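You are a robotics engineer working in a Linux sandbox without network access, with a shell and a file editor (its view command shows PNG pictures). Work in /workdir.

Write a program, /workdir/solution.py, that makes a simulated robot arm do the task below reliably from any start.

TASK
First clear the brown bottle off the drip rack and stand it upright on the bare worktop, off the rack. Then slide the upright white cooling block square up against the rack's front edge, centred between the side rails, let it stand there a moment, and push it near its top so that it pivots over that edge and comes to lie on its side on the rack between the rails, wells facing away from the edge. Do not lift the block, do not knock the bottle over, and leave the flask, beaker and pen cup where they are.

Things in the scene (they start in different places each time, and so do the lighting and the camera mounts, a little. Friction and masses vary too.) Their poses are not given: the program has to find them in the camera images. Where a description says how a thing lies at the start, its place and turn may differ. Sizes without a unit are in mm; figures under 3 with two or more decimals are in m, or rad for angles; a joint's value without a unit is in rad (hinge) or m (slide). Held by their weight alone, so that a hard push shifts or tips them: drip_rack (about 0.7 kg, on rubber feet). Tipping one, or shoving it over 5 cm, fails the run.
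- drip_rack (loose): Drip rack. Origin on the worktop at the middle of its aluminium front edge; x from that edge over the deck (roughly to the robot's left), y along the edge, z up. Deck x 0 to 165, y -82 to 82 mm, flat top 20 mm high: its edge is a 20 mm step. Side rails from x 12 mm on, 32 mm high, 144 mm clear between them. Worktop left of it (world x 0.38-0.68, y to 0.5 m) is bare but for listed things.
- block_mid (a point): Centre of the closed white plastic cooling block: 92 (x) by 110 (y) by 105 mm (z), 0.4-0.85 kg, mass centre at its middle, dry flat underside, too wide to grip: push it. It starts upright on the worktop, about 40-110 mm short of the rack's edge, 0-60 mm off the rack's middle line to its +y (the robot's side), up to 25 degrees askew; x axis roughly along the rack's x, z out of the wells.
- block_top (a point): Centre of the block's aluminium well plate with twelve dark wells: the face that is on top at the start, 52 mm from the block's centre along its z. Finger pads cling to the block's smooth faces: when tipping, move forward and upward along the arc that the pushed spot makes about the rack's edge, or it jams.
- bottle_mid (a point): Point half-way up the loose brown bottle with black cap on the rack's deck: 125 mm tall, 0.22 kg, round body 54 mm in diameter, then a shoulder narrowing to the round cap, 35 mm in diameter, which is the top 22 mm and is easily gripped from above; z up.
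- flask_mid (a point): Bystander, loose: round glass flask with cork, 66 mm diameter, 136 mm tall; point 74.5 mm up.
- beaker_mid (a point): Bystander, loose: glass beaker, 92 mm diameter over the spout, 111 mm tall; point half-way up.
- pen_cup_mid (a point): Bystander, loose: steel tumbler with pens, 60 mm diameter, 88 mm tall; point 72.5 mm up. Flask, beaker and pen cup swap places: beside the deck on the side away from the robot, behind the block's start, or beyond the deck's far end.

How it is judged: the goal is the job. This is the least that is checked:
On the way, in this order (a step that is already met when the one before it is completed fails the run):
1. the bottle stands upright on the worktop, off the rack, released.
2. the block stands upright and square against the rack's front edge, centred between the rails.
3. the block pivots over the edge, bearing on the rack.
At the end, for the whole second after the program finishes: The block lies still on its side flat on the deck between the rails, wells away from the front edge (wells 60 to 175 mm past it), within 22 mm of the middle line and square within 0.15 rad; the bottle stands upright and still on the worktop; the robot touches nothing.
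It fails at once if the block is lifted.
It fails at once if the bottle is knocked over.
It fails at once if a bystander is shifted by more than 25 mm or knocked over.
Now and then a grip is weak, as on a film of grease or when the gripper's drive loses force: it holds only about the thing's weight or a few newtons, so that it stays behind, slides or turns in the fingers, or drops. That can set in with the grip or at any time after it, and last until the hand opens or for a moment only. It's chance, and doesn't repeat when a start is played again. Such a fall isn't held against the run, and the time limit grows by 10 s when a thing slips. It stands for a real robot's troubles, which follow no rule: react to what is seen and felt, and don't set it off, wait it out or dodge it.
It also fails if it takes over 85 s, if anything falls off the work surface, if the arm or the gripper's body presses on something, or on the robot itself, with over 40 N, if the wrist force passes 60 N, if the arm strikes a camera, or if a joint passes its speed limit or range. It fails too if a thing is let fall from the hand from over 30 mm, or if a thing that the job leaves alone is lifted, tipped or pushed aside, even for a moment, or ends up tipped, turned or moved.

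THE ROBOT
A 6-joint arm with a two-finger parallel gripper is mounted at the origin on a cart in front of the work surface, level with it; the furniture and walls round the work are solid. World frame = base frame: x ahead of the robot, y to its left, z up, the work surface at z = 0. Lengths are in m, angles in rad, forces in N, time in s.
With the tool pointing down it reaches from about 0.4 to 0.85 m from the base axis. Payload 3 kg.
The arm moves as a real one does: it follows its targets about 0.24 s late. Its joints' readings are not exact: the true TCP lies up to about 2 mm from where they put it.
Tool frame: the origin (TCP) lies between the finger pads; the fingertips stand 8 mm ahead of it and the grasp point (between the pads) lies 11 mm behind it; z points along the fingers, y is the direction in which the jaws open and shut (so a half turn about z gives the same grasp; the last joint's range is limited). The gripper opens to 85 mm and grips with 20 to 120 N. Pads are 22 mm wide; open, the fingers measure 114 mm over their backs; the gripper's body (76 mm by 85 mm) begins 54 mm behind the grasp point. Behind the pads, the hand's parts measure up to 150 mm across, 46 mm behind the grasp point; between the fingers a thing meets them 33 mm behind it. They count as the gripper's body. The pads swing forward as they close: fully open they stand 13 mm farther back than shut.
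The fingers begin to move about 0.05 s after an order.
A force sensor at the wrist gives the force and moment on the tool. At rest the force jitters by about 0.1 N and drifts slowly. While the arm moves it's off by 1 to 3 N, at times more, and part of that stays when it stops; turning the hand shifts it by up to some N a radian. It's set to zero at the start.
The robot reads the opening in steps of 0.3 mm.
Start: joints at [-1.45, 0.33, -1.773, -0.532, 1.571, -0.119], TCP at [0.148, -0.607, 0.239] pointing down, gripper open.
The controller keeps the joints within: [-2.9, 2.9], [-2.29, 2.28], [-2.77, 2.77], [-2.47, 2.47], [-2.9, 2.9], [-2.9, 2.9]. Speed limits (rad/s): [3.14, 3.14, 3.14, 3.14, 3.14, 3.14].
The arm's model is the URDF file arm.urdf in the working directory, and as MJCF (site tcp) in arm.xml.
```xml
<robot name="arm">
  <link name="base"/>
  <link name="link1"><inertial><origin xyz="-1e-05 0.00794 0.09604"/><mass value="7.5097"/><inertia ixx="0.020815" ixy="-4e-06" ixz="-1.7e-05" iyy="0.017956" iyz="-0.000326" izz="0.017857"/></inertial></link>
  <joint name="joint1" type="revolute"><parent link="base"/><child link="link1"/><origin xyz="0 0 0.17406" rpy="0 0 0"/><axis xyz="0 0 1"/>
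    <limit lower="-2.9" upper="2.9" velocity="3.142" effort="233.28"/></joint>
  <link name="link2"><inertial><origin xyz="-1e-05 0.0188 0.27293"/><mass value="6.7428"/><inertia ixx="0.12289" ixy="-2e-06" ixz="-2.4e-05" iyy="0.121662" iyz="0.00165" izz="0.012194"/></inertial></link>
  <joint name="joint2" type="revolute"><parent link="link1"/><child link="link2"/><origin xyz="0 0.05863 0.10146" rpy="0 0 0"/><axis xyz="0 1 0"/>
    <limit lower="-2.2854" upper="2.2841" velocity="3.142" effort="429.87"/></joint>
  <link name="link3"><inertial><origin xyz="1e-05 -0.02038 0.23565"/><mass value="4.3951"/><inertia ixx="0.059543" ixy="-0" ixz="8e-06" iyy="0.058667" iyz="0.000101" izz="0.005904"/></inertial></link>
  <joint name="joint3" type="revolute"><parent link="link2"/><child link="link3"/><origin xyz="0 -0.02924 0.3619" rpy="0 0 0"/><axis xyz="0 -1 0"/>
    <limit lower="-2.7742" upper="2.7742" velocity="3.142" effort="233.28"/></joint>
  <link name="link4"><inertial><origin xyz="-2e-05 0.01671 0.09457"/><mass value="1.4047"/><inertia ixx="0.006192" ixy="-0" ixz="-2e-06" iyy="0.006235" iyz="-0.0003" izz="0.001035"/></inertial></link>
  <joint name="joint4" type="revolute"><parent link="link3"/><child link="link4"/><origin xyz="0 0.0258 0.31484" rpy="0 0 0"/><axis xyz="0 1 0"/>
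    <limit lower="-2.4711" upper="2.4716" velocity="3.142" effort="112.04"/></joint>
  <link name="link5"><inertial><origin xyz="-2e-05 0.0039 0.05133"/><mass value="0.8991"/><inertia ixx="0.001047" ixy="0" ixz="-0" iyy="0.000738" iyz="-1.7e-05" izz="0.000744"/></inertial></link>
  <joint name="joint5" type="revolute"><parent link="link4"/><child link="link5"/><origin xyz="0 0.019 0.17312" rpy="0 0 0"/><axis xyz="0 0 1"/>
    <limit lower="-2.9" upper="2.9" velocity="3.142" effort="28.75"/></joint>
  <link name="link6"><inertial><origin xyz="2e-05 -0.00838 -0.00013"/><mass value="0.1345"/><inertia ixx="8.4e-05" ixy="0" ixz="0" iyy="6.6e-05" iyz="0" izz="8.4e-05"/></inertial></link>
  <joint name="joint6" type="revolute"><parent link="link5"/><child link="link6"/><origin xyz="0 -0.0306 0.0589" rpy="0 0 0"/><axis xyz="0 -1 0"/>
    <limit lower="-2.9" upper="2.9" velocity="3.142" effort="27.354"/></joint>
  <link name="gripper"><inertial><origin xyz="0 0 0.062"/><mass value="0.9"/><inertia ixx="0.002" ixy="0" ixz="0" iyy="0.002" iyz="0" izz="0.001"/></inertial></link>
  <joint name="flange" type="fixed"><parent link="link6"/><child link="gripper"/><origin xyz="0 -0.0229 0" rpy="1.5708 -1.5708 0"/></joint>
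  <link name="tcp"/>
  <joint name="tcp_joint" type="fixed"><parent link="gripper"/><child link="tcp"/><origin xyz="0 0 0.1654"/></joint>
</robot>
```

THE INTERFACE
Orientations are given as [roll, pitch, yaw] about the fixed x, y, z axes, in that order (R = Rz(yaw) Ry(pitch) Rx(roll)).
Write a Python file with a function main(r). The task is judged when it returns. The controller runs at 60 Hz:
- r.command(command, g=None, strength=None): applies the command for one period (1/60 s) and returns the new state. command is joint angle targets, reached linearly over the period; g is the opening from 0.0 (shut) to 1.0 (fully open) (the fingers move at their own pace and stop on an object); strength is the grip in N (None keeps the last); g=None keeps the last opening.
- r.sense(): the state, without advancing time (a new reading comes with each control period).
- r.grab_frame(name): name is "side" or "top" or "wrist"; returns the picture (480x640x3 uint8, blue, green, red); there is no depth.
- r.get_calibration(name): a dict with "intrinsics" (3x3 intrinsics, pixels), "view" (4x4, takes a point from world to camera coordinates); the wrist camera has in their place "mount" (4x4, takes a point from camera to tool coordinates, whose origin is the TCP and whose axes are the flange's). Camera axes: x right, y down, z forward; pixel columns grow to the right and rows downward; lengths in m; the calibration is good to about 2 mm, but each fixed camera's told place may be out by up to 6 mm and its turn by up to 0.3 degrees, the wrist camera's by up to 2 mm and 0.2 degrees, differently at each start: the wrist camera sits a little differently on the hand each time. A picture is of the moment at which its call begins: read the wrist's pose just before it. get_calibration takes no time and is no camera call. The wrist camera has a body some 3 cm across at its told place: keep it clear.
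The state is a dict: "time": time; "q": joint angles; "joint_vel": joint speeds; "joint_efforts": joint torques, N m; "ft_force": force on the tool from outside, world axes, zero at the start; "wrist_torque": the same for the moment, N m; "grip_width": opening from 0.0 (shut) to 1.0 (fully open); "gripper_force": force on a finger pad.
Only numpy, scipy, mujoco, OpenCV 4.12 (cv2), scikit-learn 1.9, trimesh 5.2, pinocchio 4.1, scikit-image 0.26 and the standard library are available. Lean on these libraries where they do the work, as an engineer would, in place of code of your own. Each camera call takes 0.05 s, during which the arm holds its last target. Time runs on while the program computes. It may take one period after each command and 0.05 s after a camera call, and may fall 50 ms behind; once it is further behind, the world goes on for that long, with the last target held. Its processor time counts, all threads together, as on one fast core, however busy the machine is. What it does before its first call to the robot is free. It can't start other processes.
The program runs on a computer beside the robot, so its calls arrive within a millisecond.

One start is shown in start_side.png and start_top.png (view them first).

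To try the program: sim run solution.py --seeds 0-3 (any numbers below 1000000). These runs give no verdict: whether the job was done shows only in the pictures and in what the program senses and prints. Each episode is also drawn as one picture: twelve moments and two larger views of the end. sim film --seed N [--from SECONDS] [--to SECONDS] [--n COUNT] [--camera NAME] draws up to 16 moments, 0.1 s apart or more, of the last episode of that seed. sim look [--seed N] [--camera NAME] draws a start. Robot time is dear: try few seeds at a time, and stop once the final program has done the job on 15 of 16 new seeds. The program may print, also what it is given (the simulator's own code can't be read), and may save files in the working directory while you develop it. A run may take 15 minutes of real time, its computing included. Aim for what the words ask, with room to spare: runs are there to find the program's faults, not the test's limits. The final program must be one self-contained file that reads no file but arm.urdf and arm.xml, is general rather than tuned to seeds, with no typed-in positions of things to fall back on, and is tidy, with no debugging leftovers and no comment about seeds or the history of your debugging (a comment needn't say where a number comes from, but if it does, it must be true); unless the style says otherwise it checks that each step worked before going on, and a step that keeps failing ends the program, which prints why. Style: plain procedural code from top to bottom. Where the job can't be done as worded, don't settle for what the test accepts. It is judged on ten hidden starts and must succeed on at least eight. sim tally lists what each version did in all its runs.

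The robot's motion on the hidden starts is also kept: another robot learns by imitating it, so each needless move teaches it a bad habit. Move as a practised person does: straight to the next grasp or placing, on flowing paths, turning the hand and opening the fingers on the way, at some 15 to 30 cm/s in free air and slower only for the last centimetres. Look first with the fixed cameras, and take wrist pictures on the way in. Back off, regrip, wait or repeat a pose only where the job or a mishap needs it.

```bash
cd /workdir; ls -la; cat arm.xml; sim --help; nproc
```

View /workdir/start_side.png

View /workdir/start_top.png

```text
total 844
drwxr-xr-x  3 agent agent   4096 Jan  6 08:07 .
drwxr-xr-x 23 root  root    4096 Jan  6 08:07 ..
-rw-r--r--  1 agent agent   3056 Jan  1  1970 arm.urdf
-rw-r--r--  1 agent agent   2090 Jan  1  1970 arm.xml
drwxr-xr-x  2 agent agent   4096 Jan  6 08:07 pics
-rw-r--r--  1 agent agent 420492 Jan  1  1970 start_side.png
-rw-r--r--  1 agent agent 421601 Jan  1  1970 start_top.png
<mujoco model="arm">
  <compiler angle="radian" eulerseq="XYZ"/>
  <worldbody>
    <body name="link1" pos="0 0 0.17406" euler="0 0 0">
      <joint name="joint1" axis="0 0 1" range="-2.9 2.9" armature="1.48"/>
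      <inertial pos="-1e-05 0.00794 0.09604" mass="7.5097" fullinertia="0.020815 0.017956 0.017857 -4e-06 -1.7e-05 -0.000326"/>
      <body name="link2" pos="0 0.05863 0.10146" euler="0 0 0">
        <joint name="joint2" axis="0 1 0" range="-2.2854 2.2841" armature="2.89"/>
        <inertial pos="-1e-05 0.0188 0.27293" mass="6.7428" fullinertia="0.12289 0.121662 0.012194 -2e-06 -2.4e-05 0.00165"/>
        <body name="link3" pos="0 -0.02924 0.3619" euler="0 0 0">
          <joint name="joint3" axis="0 -1 0" range="-2.7742 2.7742" armature="1.11"/>
          <inertial pos="1e-05 -0.02038 0.23565" mass="4.3951" fullinertia="0.059543 0.058667 0.005904 -0 8e-06 0.000101"/>
          <body name="link4" pos="0 0.0258 0.31484" euler="0 0 0">
            <joint name="joint4" axis="0 1 0" range="-2.4711 2.4716" armature="0.72"/>
            <inertial pos="-2e-05 0.01671 0.09457" mass="1.4047" fullinertia="0.006192 0.006235 0.001035 -0 -2e-06 -0.0003"/>
            <body name="link5" pos="0 0.019 0.17312" euler="0 0 0">
              <joint name="joint5" axis="0 0 1" range="-2.9 2.9" armature="0.153"/>
              <inertial pos="-2e-05 0.0039 0.05133" mass="0.8991" fullinertia="0.001047 0.000738 0.000744 0 -0 -1.7e-05"/>
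              <body name="link6" pos="0 -0.0306 0.0589" euler="0 0 0">
                <joint name="joint6" axis="0 -1 0" range="-2.9 2.9" armature="0.136"/>
                <inertial pos="2e-05 -0.00838 -0.00013" mass="0.1345" fullinertia="8.4e-05 6.6e-05 8.4e-05 0 0 0"/>
                <body name="gripper" pos="0 -0.0229 0" euler="1.5708 -1.5708 0">
                  <inertial pos="0 0 0.062" mass="0.9" diaginertia="0.002 0.002 0.001"/>
                  <site name="tcp" pos="0 0 0.1654"/>
                </body>
              </body>
            </body>
          </body>
        </body>
      </body>
    </body>
  </worldbody>
</mujoco>usage: sim [-h] {run,look,film,tally} ...

positional arguments:
  {run,look,film,tally}

options:
  -h, --help            show this help message and exit
4
```

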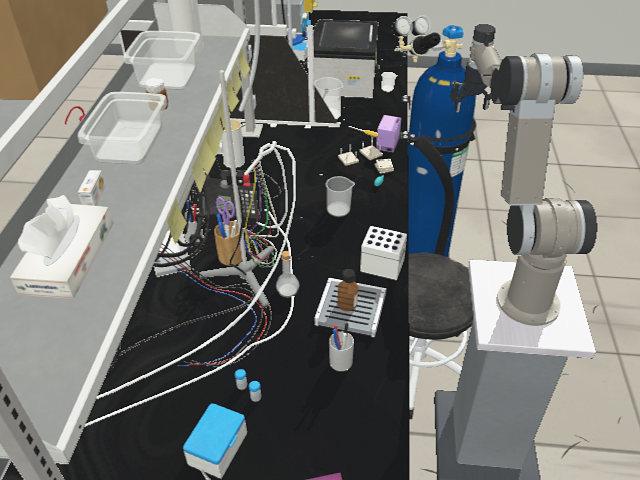

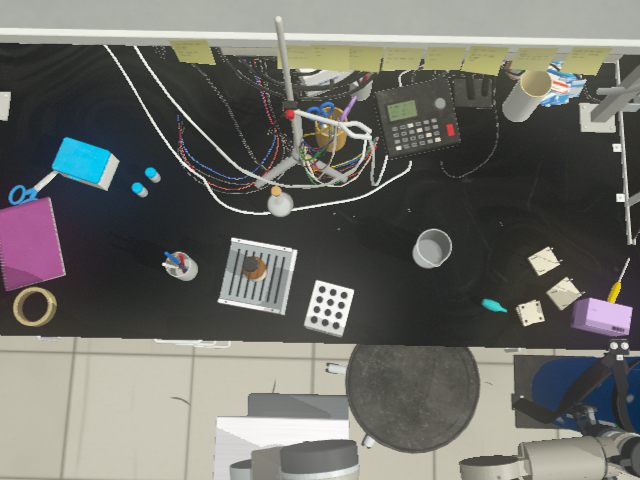

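```bash
cd /workdir; sim run --help; sim look --help; sim film --help; ls pics; for s in 1 2 3 4 5 6; do sim look --seed $s --camera top; done; ls pics
```

```text
usage: sim run [-h] [--seeds SEEDS] [--film] program

positional arguments:
  program

options:
  -h, --help     show this help message and exit
  --seeds SEEDS
  --film
usage: sim look [-h] [--seed SEED] [--camera CAMERA]

options:
  -h, --help       show this help message and exit
  --seed SEED
  --camera CAMERA
usage: sim film [-h] [--seed SEED] [--from START] [--to STOP] [--n N]
                [--camera CAMERA]

options:
  -h, --help       show this help message and exit
  --seed SEED
  --from START
  --to STOP
  --n N
  --camera CAMERA
picture: /workdir/pics/look_1.png
picture: /workdir/pics/look_2.png
picture: /workdir/pics/look_3.png
picture: /workdir/pics/look_4.png
picture: /workdir/pics/look_5.png
picture: /workdir/pics/look_6.png
look_1.png
look_2.png
look_3.png
look_4.png
look_5.png
look_6.png
```

```bash
cd /workdir; python -c "
import cv2,numpy as np
ims=[cv2.imread(f'pics/look_{i}.png') for i in range(1,7)]
print(ims[0].shape)
cv2.imwrite('m.png',np.vstack([np.hstack(ims[i:i+2]) for i in (0,2,4)]))"
mkdir -p data
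cat > grab.py <<'E'
import pickle, numpy as np, os, time
def main(r):
    d={n:r.grab_frame(n) for n in ('top','side','wrist')}
    d['cal']={n:r.get_calibration(n) for n in ('top','side','wrist')}
    d['s']=r.sense()
    k=len(os.listdir('/workdir/data'))
    import zlib
    k=zlib.crc32(np.array(d['cal']['top']['view']).tobytes())
    pickle.dump(d,open(f'/workdir/data/g{k}.pkl','wb'))
    print(k, d['cal'], d['s'])
E
sim run grab.py --seeds 0-1; ls data
```

View /workdir/m.png

```text
(480, 640, 3)
seed 0: ran (1.45 s)
  peaks (forces smoothed over 0.04 s; joint_speed as a share of its limit): {'wrist_N': 0.01, 'joint_speed': 0.0}
  printed:
    845804953 {'top': {'intrinsics': array([[603.5224687 ,   0.        , 326.15333608],
           [  0.        , 603.5224687 , 247.42997036],
           [  0.        ,   0.        ,   1.        ]]), 'view': array([[ 0.00257706, -0.99999404,  0.00229622, -0.08531506],
           [-0.98148538, -0.00296912, -0.19151406,  0.58888929],
           [ 0.19151974, -0.00176017, -0.98148718,  1.38592083],
           [ 0.        ,  0.        ,  0.        ,  1.        ]])}, 'side': {'intrinsics': array([[628.32022918,   0.        , 321.14351004],
           [  0.        , 628.32022918, 232.57725014],
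           [  0.        ,   0.        ,   1.        ]]), 'view': array([[-0.99546964, -0.09460606, -0.00948086,  0.54908557],
           [-0.05672249,  0.67094093, -0.7393381 ,  0.17165545],
           [ 0.07630696, -0.73545086, -0.67326762,  1.73608599],
           [ 0.        ,  0.        ,  0.        ,  1.        ]])}, 'wrist': {'intrinsics': array([[482.27128587,   0.        , 318.76664234],
           [  0.        , 482.27128587, 244.37312071],
           [  0.        ,   0.        ,   1.        ]]), 'mount': array([[-2.87914404e-04, -9.50237678e-01, -3.11525717e-01,
             8.11094509e-02],
           [ 9.99999816e-01, -1.07036476e-04, -5.97717134e-04,
             1.40337892e-02],
           [ 5.34628726e-04, -3.11525832e-01,  9.50237534e-01,
            -1.34677749e-01],
           [ 0.00000000e+00,  0.00000000e+00,  0.00000000e+00,
             1.00000000e+00]])}} {'time': 0.15, 'q': array([-1.4500188 ,  0.33038874, -1.77328198, -0.53167869,  1.57080118,
           -0.11899852]), 'joint_vel': array([-1.55012423e-04,  5.95591782e-06,  7.34765578e-04, -3.55831562e-05,
           -6.17756534e-04, -4.92215216e-05]), 'joint_efforts': array([ 5.88056641e-02, -3.75717930e+01,  2.88239673e+01, -5.64780870e+00,
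            1.13967199e-02, -2.71565770e-02]), 'ft_force': array([-0.0096094 ,  0.06613455, -0.04787896]), 'wrist_torque': array([ 0.00236456, -0.00838566,  0.00326711]), 'gripper_force': 0.0, 'grip_width': 0.9993793911007026}
seed 1: ran (1.45 s)
  peaks (forces smoothed over 0.04 s; joint_speed as a share of its limit): {'wrist_N': 0.01, 'joint_speed': 0.0}
  printed:
    4068406958 {'top': {'intrinsics': array([[603.5224687 ,   0.        , 326.15333608],
           [  0.        , 603.5224687 , 247.42997036],
           [  0.        ,   0.        ,   1.        ]]), 'view': array([[-0.01904866, -0.99981469,  0.00278119, -0.08993142],
           [-0.98542985,  0.01830423, -0.16909457,  0.55803655],
           [ 0.16901233, -0.0059617 , -0.98559591,  1.39422779],
           [ 0.        ,  0.        ,  0.        ,  1.        ]])}, 'side': {'intrinsics': array([[628.32022918,   0.        , 321.14351004],
           [  0.        , 628.32022918, 232.57725014],
           [  0.        ,   0.        ,   1.        ]]), 'view': array([[-0.9965956 , -0.08224668, -0.00571848,  0.54773463],
           [-0.05170025,  0.67747465, -0.73372691,  0.16884922],
           [ 0.06422073, -0.73093336, -0.67942043,  1.76201479],
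           [ 0.        ,  0.        ,  0.        ,  1.        ]])}, 'wrist': {'intrinsics': array([[482.27128587,   0.        , 318.76664234],
           [  0.        , 482.27128587, 244.37312071],
           [  0.        ,   0.        ,   1.        ]]), 'mount': array([[-2.87914404e-04, -9.50237678e-01, -3.11525717e-01,
             8.11093939e-02],
           [ 9.99999816e-01, -1.07036476e-04, -5.97717134e-04,
             1.40340821e-02],
           [ 5.34628726e-04, -3.11525832e-01,  9.50237534e-01,
            -1.34677348e-01],
           [ 0.00000000e+00,  0.00000000e+00,  0.00000000e+00,
             1.00000000e+00]])}} {'time': 0.15, 'q': array([-1.45001479,  0.33038711, -1.77328544, -0.53166046,  1.57079925,
           -0.11899887]), 'joint_vel': array([-0.00051761,  0.0012694 , -0.00041652, -0.00033908, -0.00073231,
           -0.00148479]), 'joint_efforts': array([-2.65974544e-02, -3.76052205e+01,  2.88330708e+01, -5.71394069e+00,
            1.29896251e-02, -1.35478449e-03]), 'ft_force': array([ 0.05681534, -0.00446067,  0.00462319]), 'wrist_torque': array([ 0.00939112, -0.00239205,  0.00827859]), 'gripper_force': 0.0, 'grip_width': 0.9993793911007026}
2 run
g4068406958.pkl
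g845804953.pkl
```

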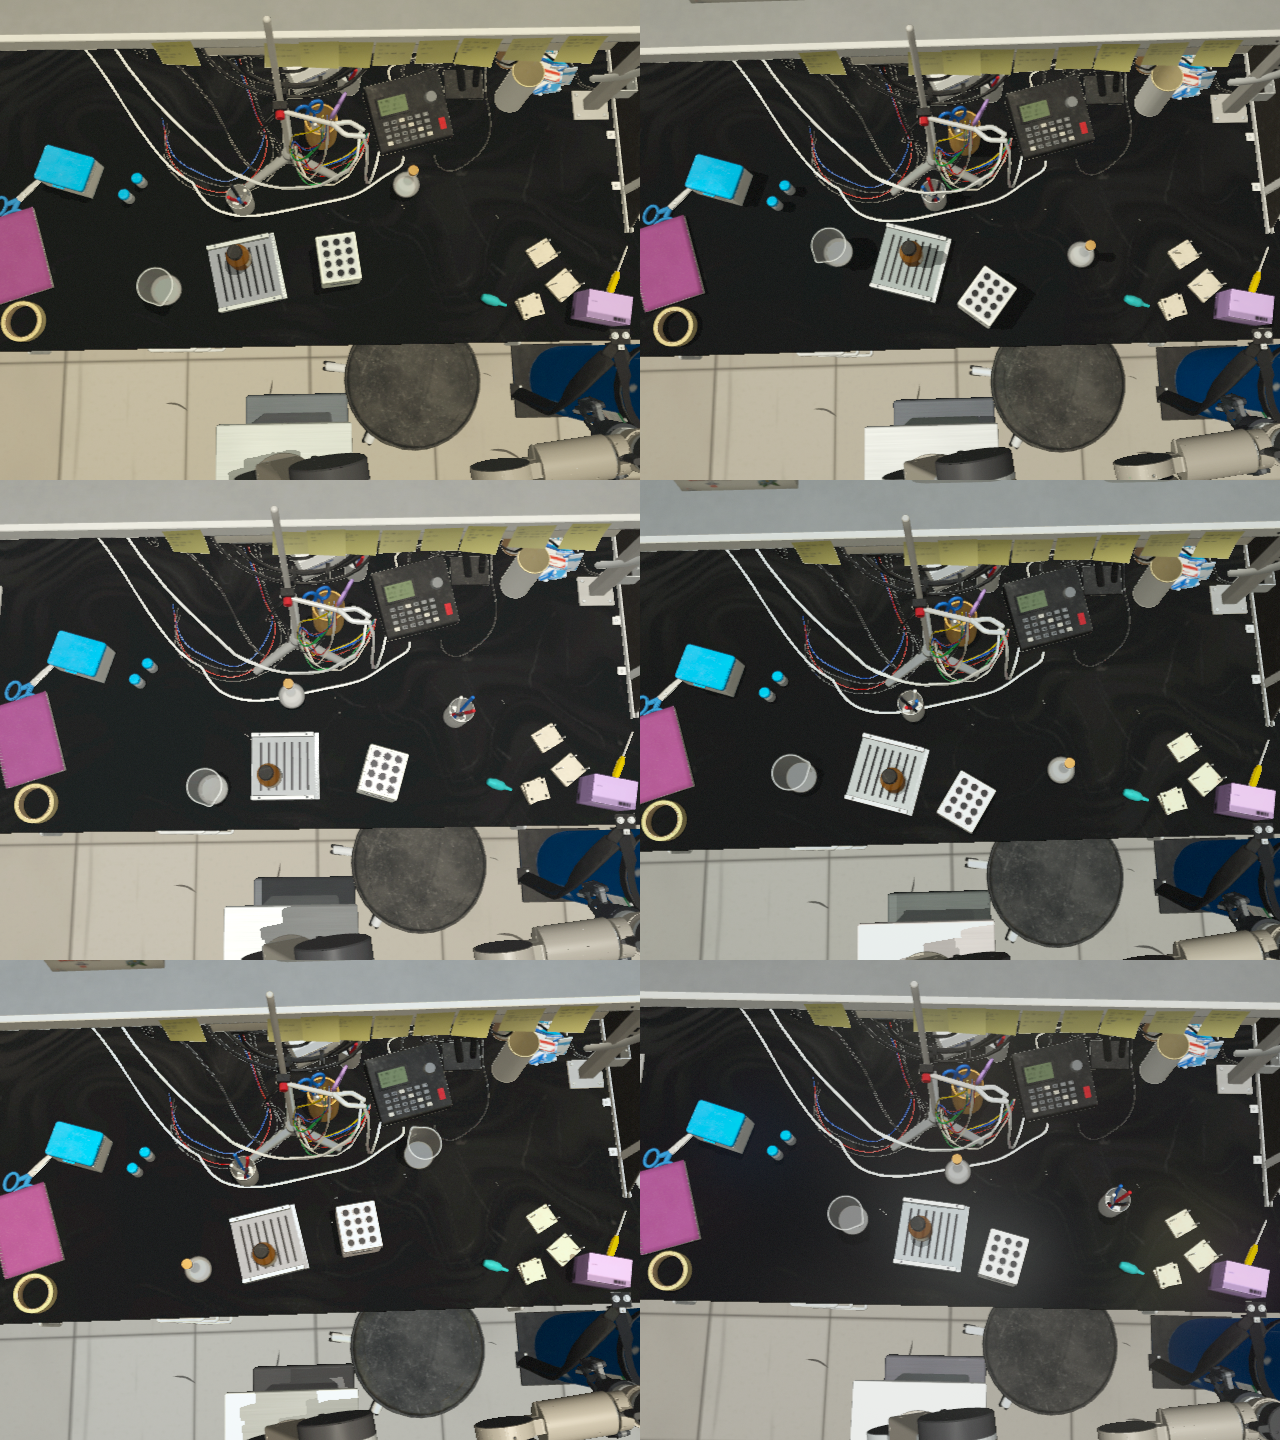

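```bash
cd /workdir; sim run grab.py --seeds 2-9 | grep -E "^seed|^    [0-9]+ " | cut -c1-30; cat > ortho.py <<'E'
import pickle,glob,cv2,numpy as np
def ortho(im,cal,z,x0=0.3,x1=0.85,y0=-0.55,y1=0.55,s=0.001):
    K,V=cal['intrinsics'],cal['view']
    xs=np.arange(x1,x0,-s); ys=np.arange(y1,y0,-s)
    X,Y=np.meshgrid(xs,ys,indexing='ij')
    P=np.stack([X,Y,X*0+z,X*0+1],-1)@(K@V[:3]).T
    return cv2.remap(im,(P[...,0]/P[...,2]).astype('f'),(P[...,1]/P[...,2]).astype('f'),cv2.INTER_CUBIC)
if __name__=='__main__':
    fs=sorted(glob.glob('data/g*.pkl'))
    o=[]
    for f in fs:
        d=pickle.load(open(f,'rb'))
        im=ortho(d['top'],d['cal']['top'],0.0,s=0.0015)
        for x in np.arange(.3,.85,.1): cv2.line(im,(0,int((.85-x)/.0015)),(2000,int((.85-x)/.0015)),(0,120,0),1)
        for y in np.arange(-.5,.55,.1): cv2.line(im,(int((.55-y)/.0015),0),(int((.55-y)/.0015),2000),(0,120,0) if abs(y)>.01 else (0,0,255),1)
        o.append(im)
    cv2.imwrite('m.png',np.vstack([np.hstack(o[i:i+2]) for i in range(0,10,2)]))
    d=pickle.load(open(fs[0],'rb'))
    cv2.imwrite('m2.png',np.vstack([cv2.resize(d['top'][170:350,130:470],None,fx=4,fy=4,interpolation=cv2.INTER_CUBIC),cv2.resize(d['side'][160:400,190:530],None,fx=4,fy=4,interpolation=cv2.INTER_CUBIC)]))
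    cv2.imwrite('m3.png',d['wrist'])
E
python ortho.py
```

View /workdir/m.png

View /workdir/m2.png

View /workdir/m3.png

```text
seed 2: ran (1.45 s)
    842016348 {'top': {'intrin
seed 3: ran (1.45 s)
    2644851774 {'top': {'intri
seed 4: ran (1.45 s)
    67251840 {'top': {'intrins
seed 5: ran (1.45 s)
    2278413454 {'top': {'intri
seed 6: ran (1.45 s)
    1246352753 {'top': {'intri
seed 7: ran (1.45 s)
    3246397587 {'top': {'intri
seed 8: ran (1.45 s)
    3922722935 {'top': {'intri
seed 9: ran (1.45 s)
    4067070008 {'top': {'intri
```

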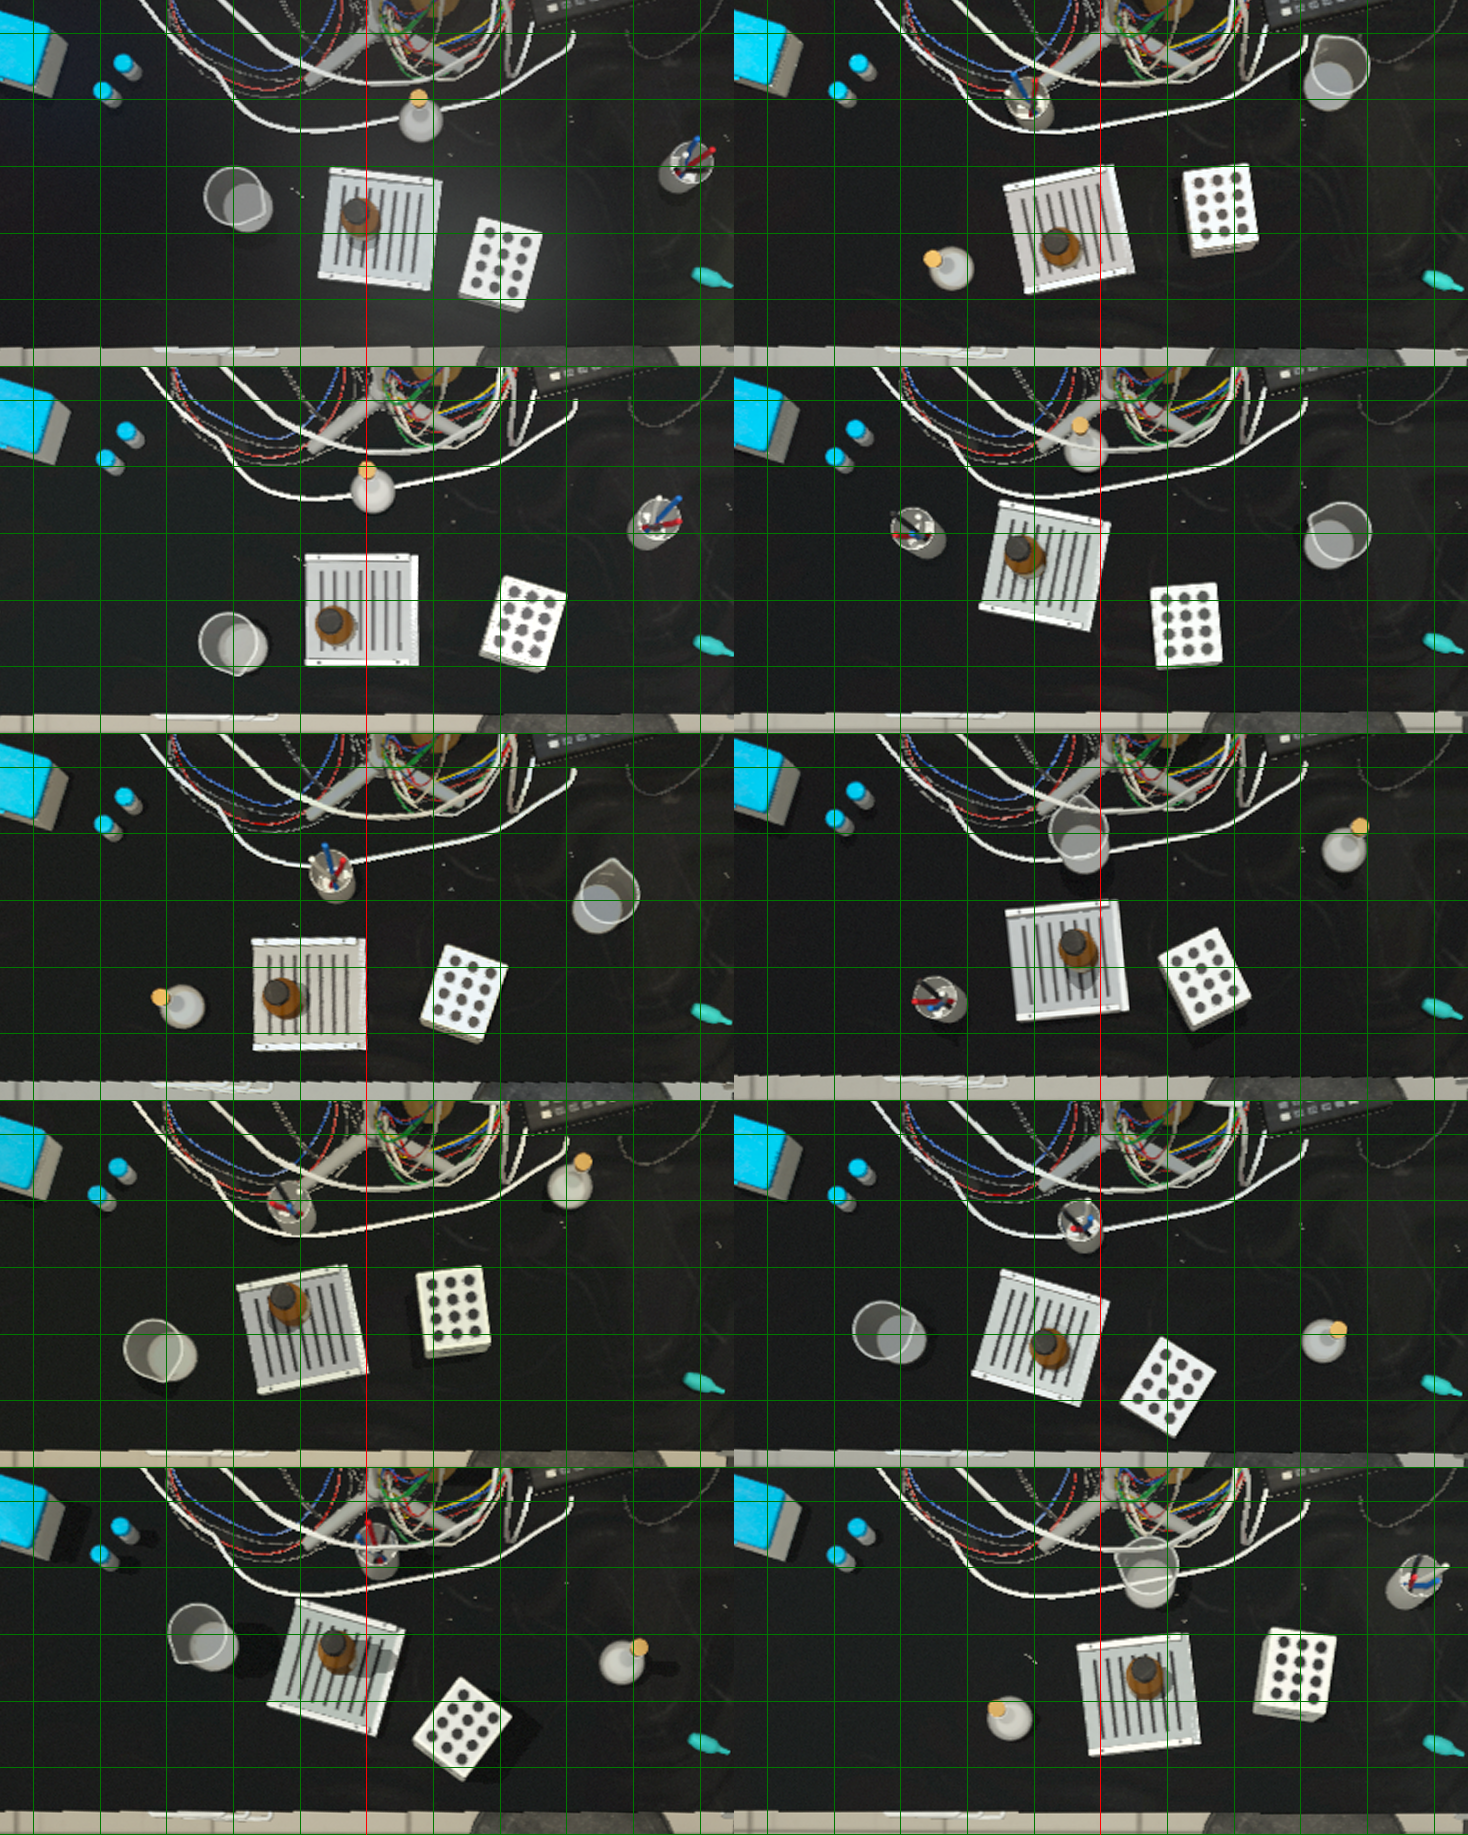

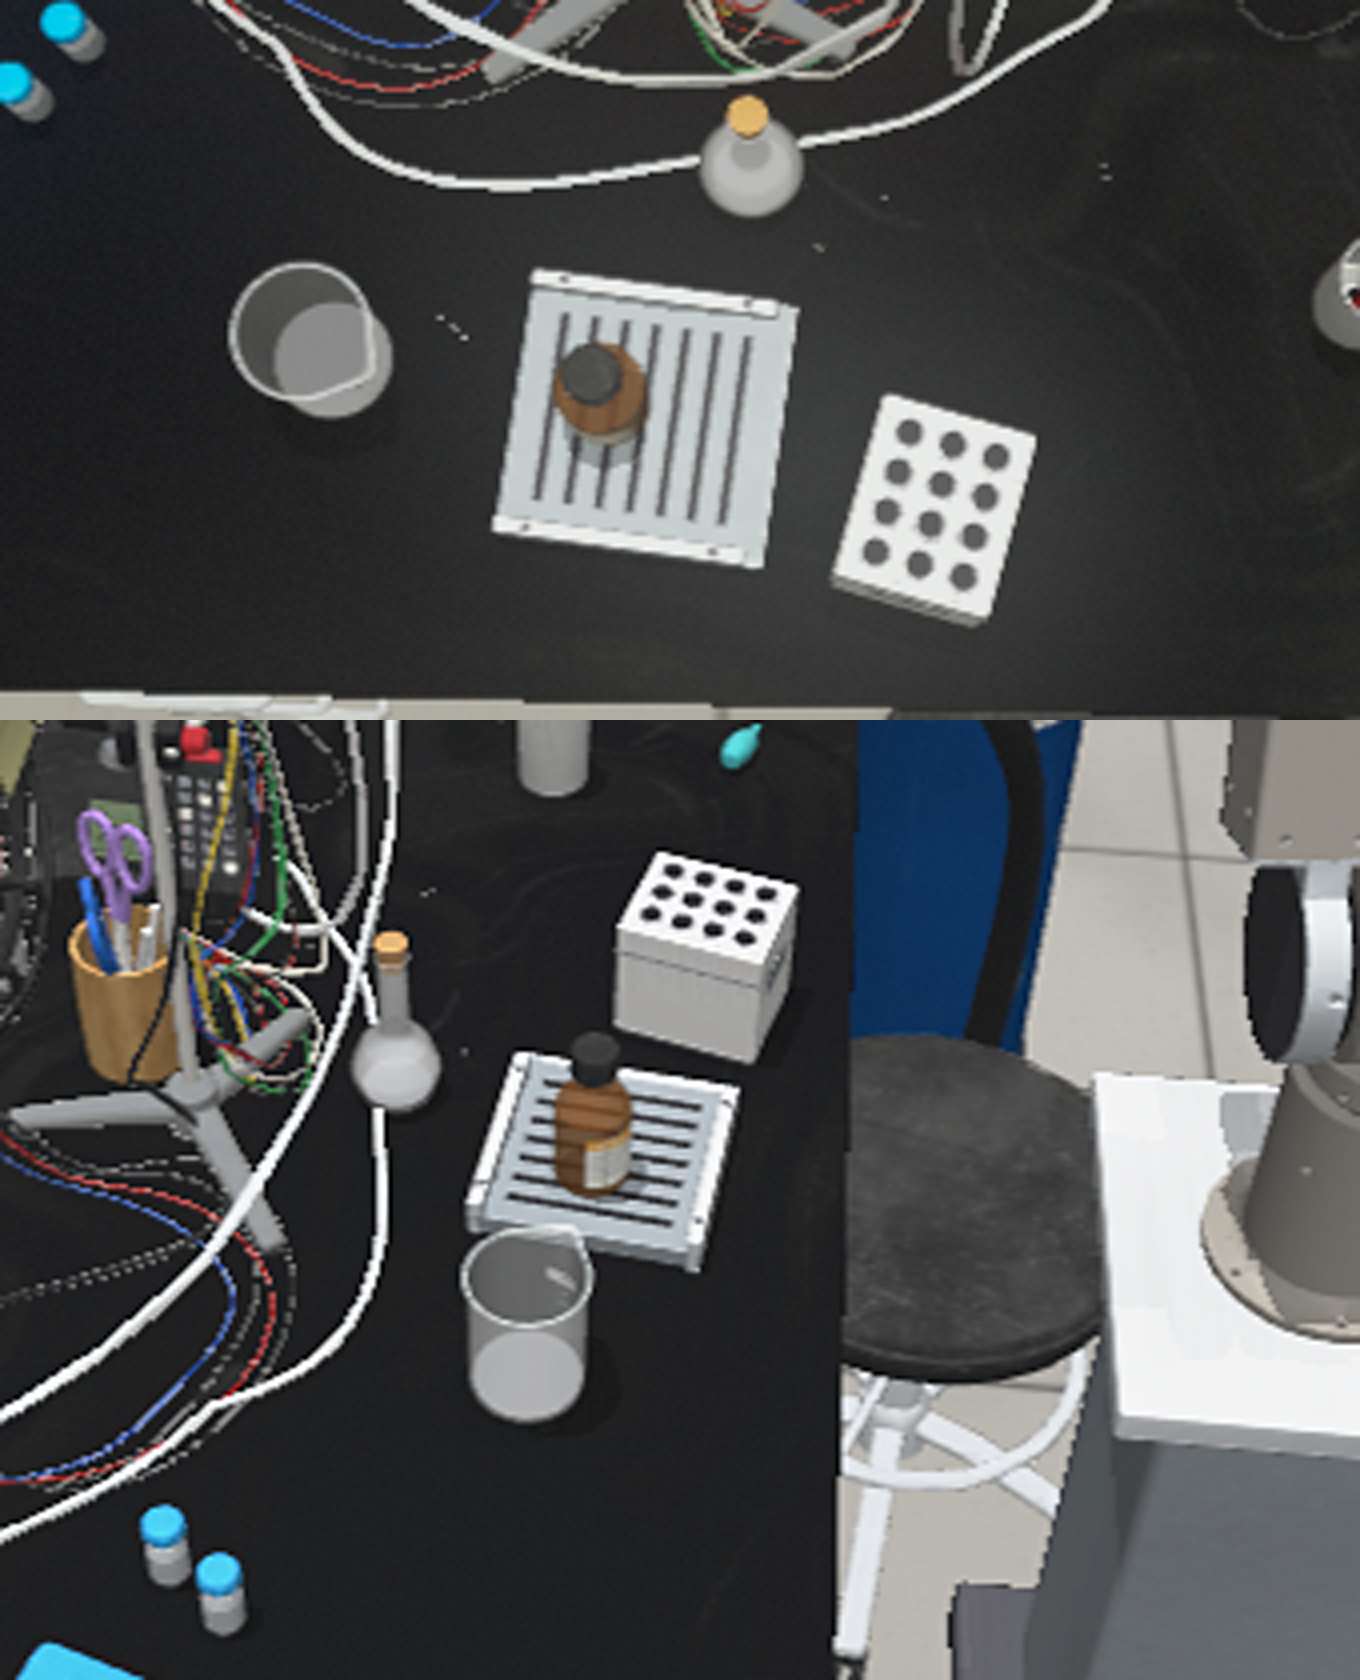

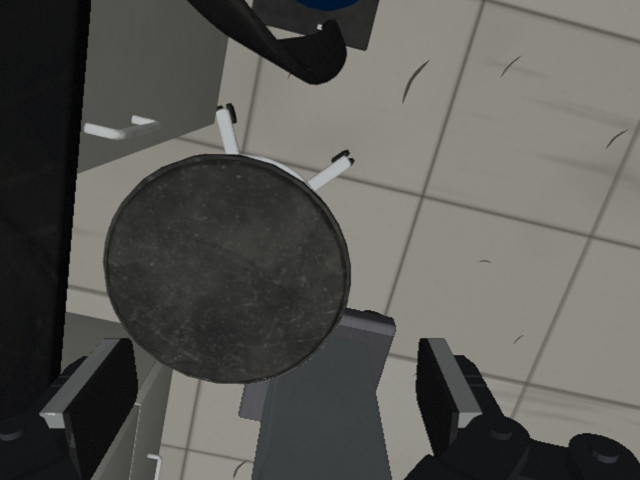

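```bash
cd /workdir; cat > meas.py <<'E'
import pickle,glob,cv2,numpy as np
from ortho import ortho
def wells(im,cal):
    o=ortho(im,cal,0.105); g=cv2.cvtColor(o,cv2.COLOR_BGR2GRAY)
    m=(g>150).astype('u1')
    cs,h=cv2.findContours(m,cv2.RETR_CCOMP,cv2.CHAIN_APPROX_NONE)
    from collections import defaultdict
    D=defaultdict(list)
    for c,hh in zip(cs,h[0]):
        a=cv2.contourArea(c)
        if hh[3]>=0 and 100<a<400:
            M=cv2.moments(c); D[hh[3]].append((0.85-M['m01']/M['m00']*.001,0.55-M['m10']/M['m00']*.001,a))
    return np.array(max(D.values(),key=len))
def rack(im,cal):
    o=ortho(im,cal,0.022); g=cv2.cvtColor(o,cv2.COLOR_BGR2GRAY)
    m=cv2.morphologyEx((g>100).astype('u1'),cv2.MORPH_OPEN,np.ones((3,3)))
    cs,h=cv2.findContours(m,cv2.RETR_EXTERNAL,cv2.CHAIN_APPROX_NONE)
    for c in cs:
        (u,v),(w,hh),a=cv2.minAreaRect(c)
        if 155<w<180 and 155<hh<180:
            a=(-a+45)%90-45
            return np.array([.85-v*.001,.55-u*.001]),np.radians(a+90),w,hh
if __name__=='__main__':
  T=[]
  for f in sorted(glob.glob('data/g*.pkl')):
    d=pickle.load(open(f,'rb'))
    W=wells(d['top'],d['cal']['top']); c=W[:,:2].mean(0)
    u,s,vt=np.linalg.svd(W[:,:2]-c); x=vt[1]*np.sign(vt[1][1]); yb=np.arctan2(x[1],x[0])
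    rc,ya,w,h=rack(d['top'],d['cal']['top'])
    R=np.array([[np.cos(ya),-np.sin(ya)],[np.sin(ya),np.cos(ya)]]); o=rc-R[:,0]*.0825
    print(len(W),c.round(3),(s/np.sqrt(12)/[1.118,.8165]).round(4),W[:,2].mean().round(),'rack',o.round(3),np.degrees(ya).round(1),round(w),round(h),'rel',((c-o)@R).round(3),np.degrees(yb-ya).round(1))
E
python meas.py
cat > kin.py <<'E'
import mujoco,numpy as np
m=mujoco.MjModel.from_xml_path('arm.xml');d=mujoco.MjData(m)
d.qpos[:]=[-1.45, 0.33, -1.773, -0.532, 1.571, -0.119];mujoco.mj_kinematics(m,d)
print(d.site_xpos,d.site_xmat.reshape(3,3).round(2),d.xpos.round(3))
E
python kin.py; time (for s in $(seq 10 49); do sim look --seed $s --camera top >/dev/null; done); sim tally
```

```text
12 [ 0.446 -0.195] [0.024  0.0261] 191.0 rack [ 0.496 -0.103] 83.7 169 168 rel [-0.097  0.039] -8.6
12 [ 0.524 -0.174] [0.0239 0.0259] 187.0 rack [ 0.521 -0.035] 101.5 168 168 rel [-0.137  0.024] -3.9
12 [ 0.458 -0.227] [0.0241 0.0258] 204.0 rack [ 0.484 -0.076] 90.0 167 169 rel [-0.151  0.026] -16.1
12 [ 0.454 -0.125] [0.0241 0.0257] 210.0 rack [0.534 0.001] 78.8 170 168 rel [-0.139  0.054] 15.5
12 [ 0.452 -0.142] [0.024  0.0261] 192.0 rack [0.459 0.002] 90.7 167 169 rel [-0.144  0.009] -20.1
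12 [ 0.473 -0.152] [0.024  0.0261] 195.0 rack [ 0.517 -0.034] 95.9 168 168 rel [-0.113  0.056] 20.6
12 [ 0.524 -0.127] [0.024  0.0259] 227.0 rack [0.522 0.013] 101.5 168 169 rel [-0.138  0.026] -4.8
12 [ 0.415 -0.1  ] [0.024 0.026] 211.0 rack [0.47  0.009] 73.8 169 166 rel [-0.119  0.023] -15.5
12 [ 0.451 -0.14 ] [0.0241 0.0261] 222.0 rack [ 0.526 -0.035] 74.4 170 168 rel [-0.121  0.045] -21.9
12 [ 0.53  -0.281] [0.0241 0.0261] 219.0 rack [ 0.518 -0.139] 96.4 169 168 rel [-0.143  0.003] -14.5
[[ 0.14847118 -0.60707385  0.23918513]] [[ 0.24 -0.97  0.  ]
 [-0.97 -0.24  0.  ]
 [-0.   -0.   -1.  ]] [[ 0.     0.     0.   ]
 [ 0.     0.     0.174]
 [ 0.058  0.007  0.276]
 [ 0.043 -0.113  0.618]
 [ 0.102 -0.379  0.458]
 [ 0.141 -0.549  0.458]
 [ 0.148 -0.607  0.427]
 [ 0.148 -0.607  0.405]]
version 1, grab.py: 10 runs, on seeds 0-9; peak wrist force 0 N, highest fall 0 mm, largest shift of a thing to be left alone 0 mm
The program as it stands hasn't run.

real	1m43.376s
user	0m1.058s
sys	0m0.278s
```

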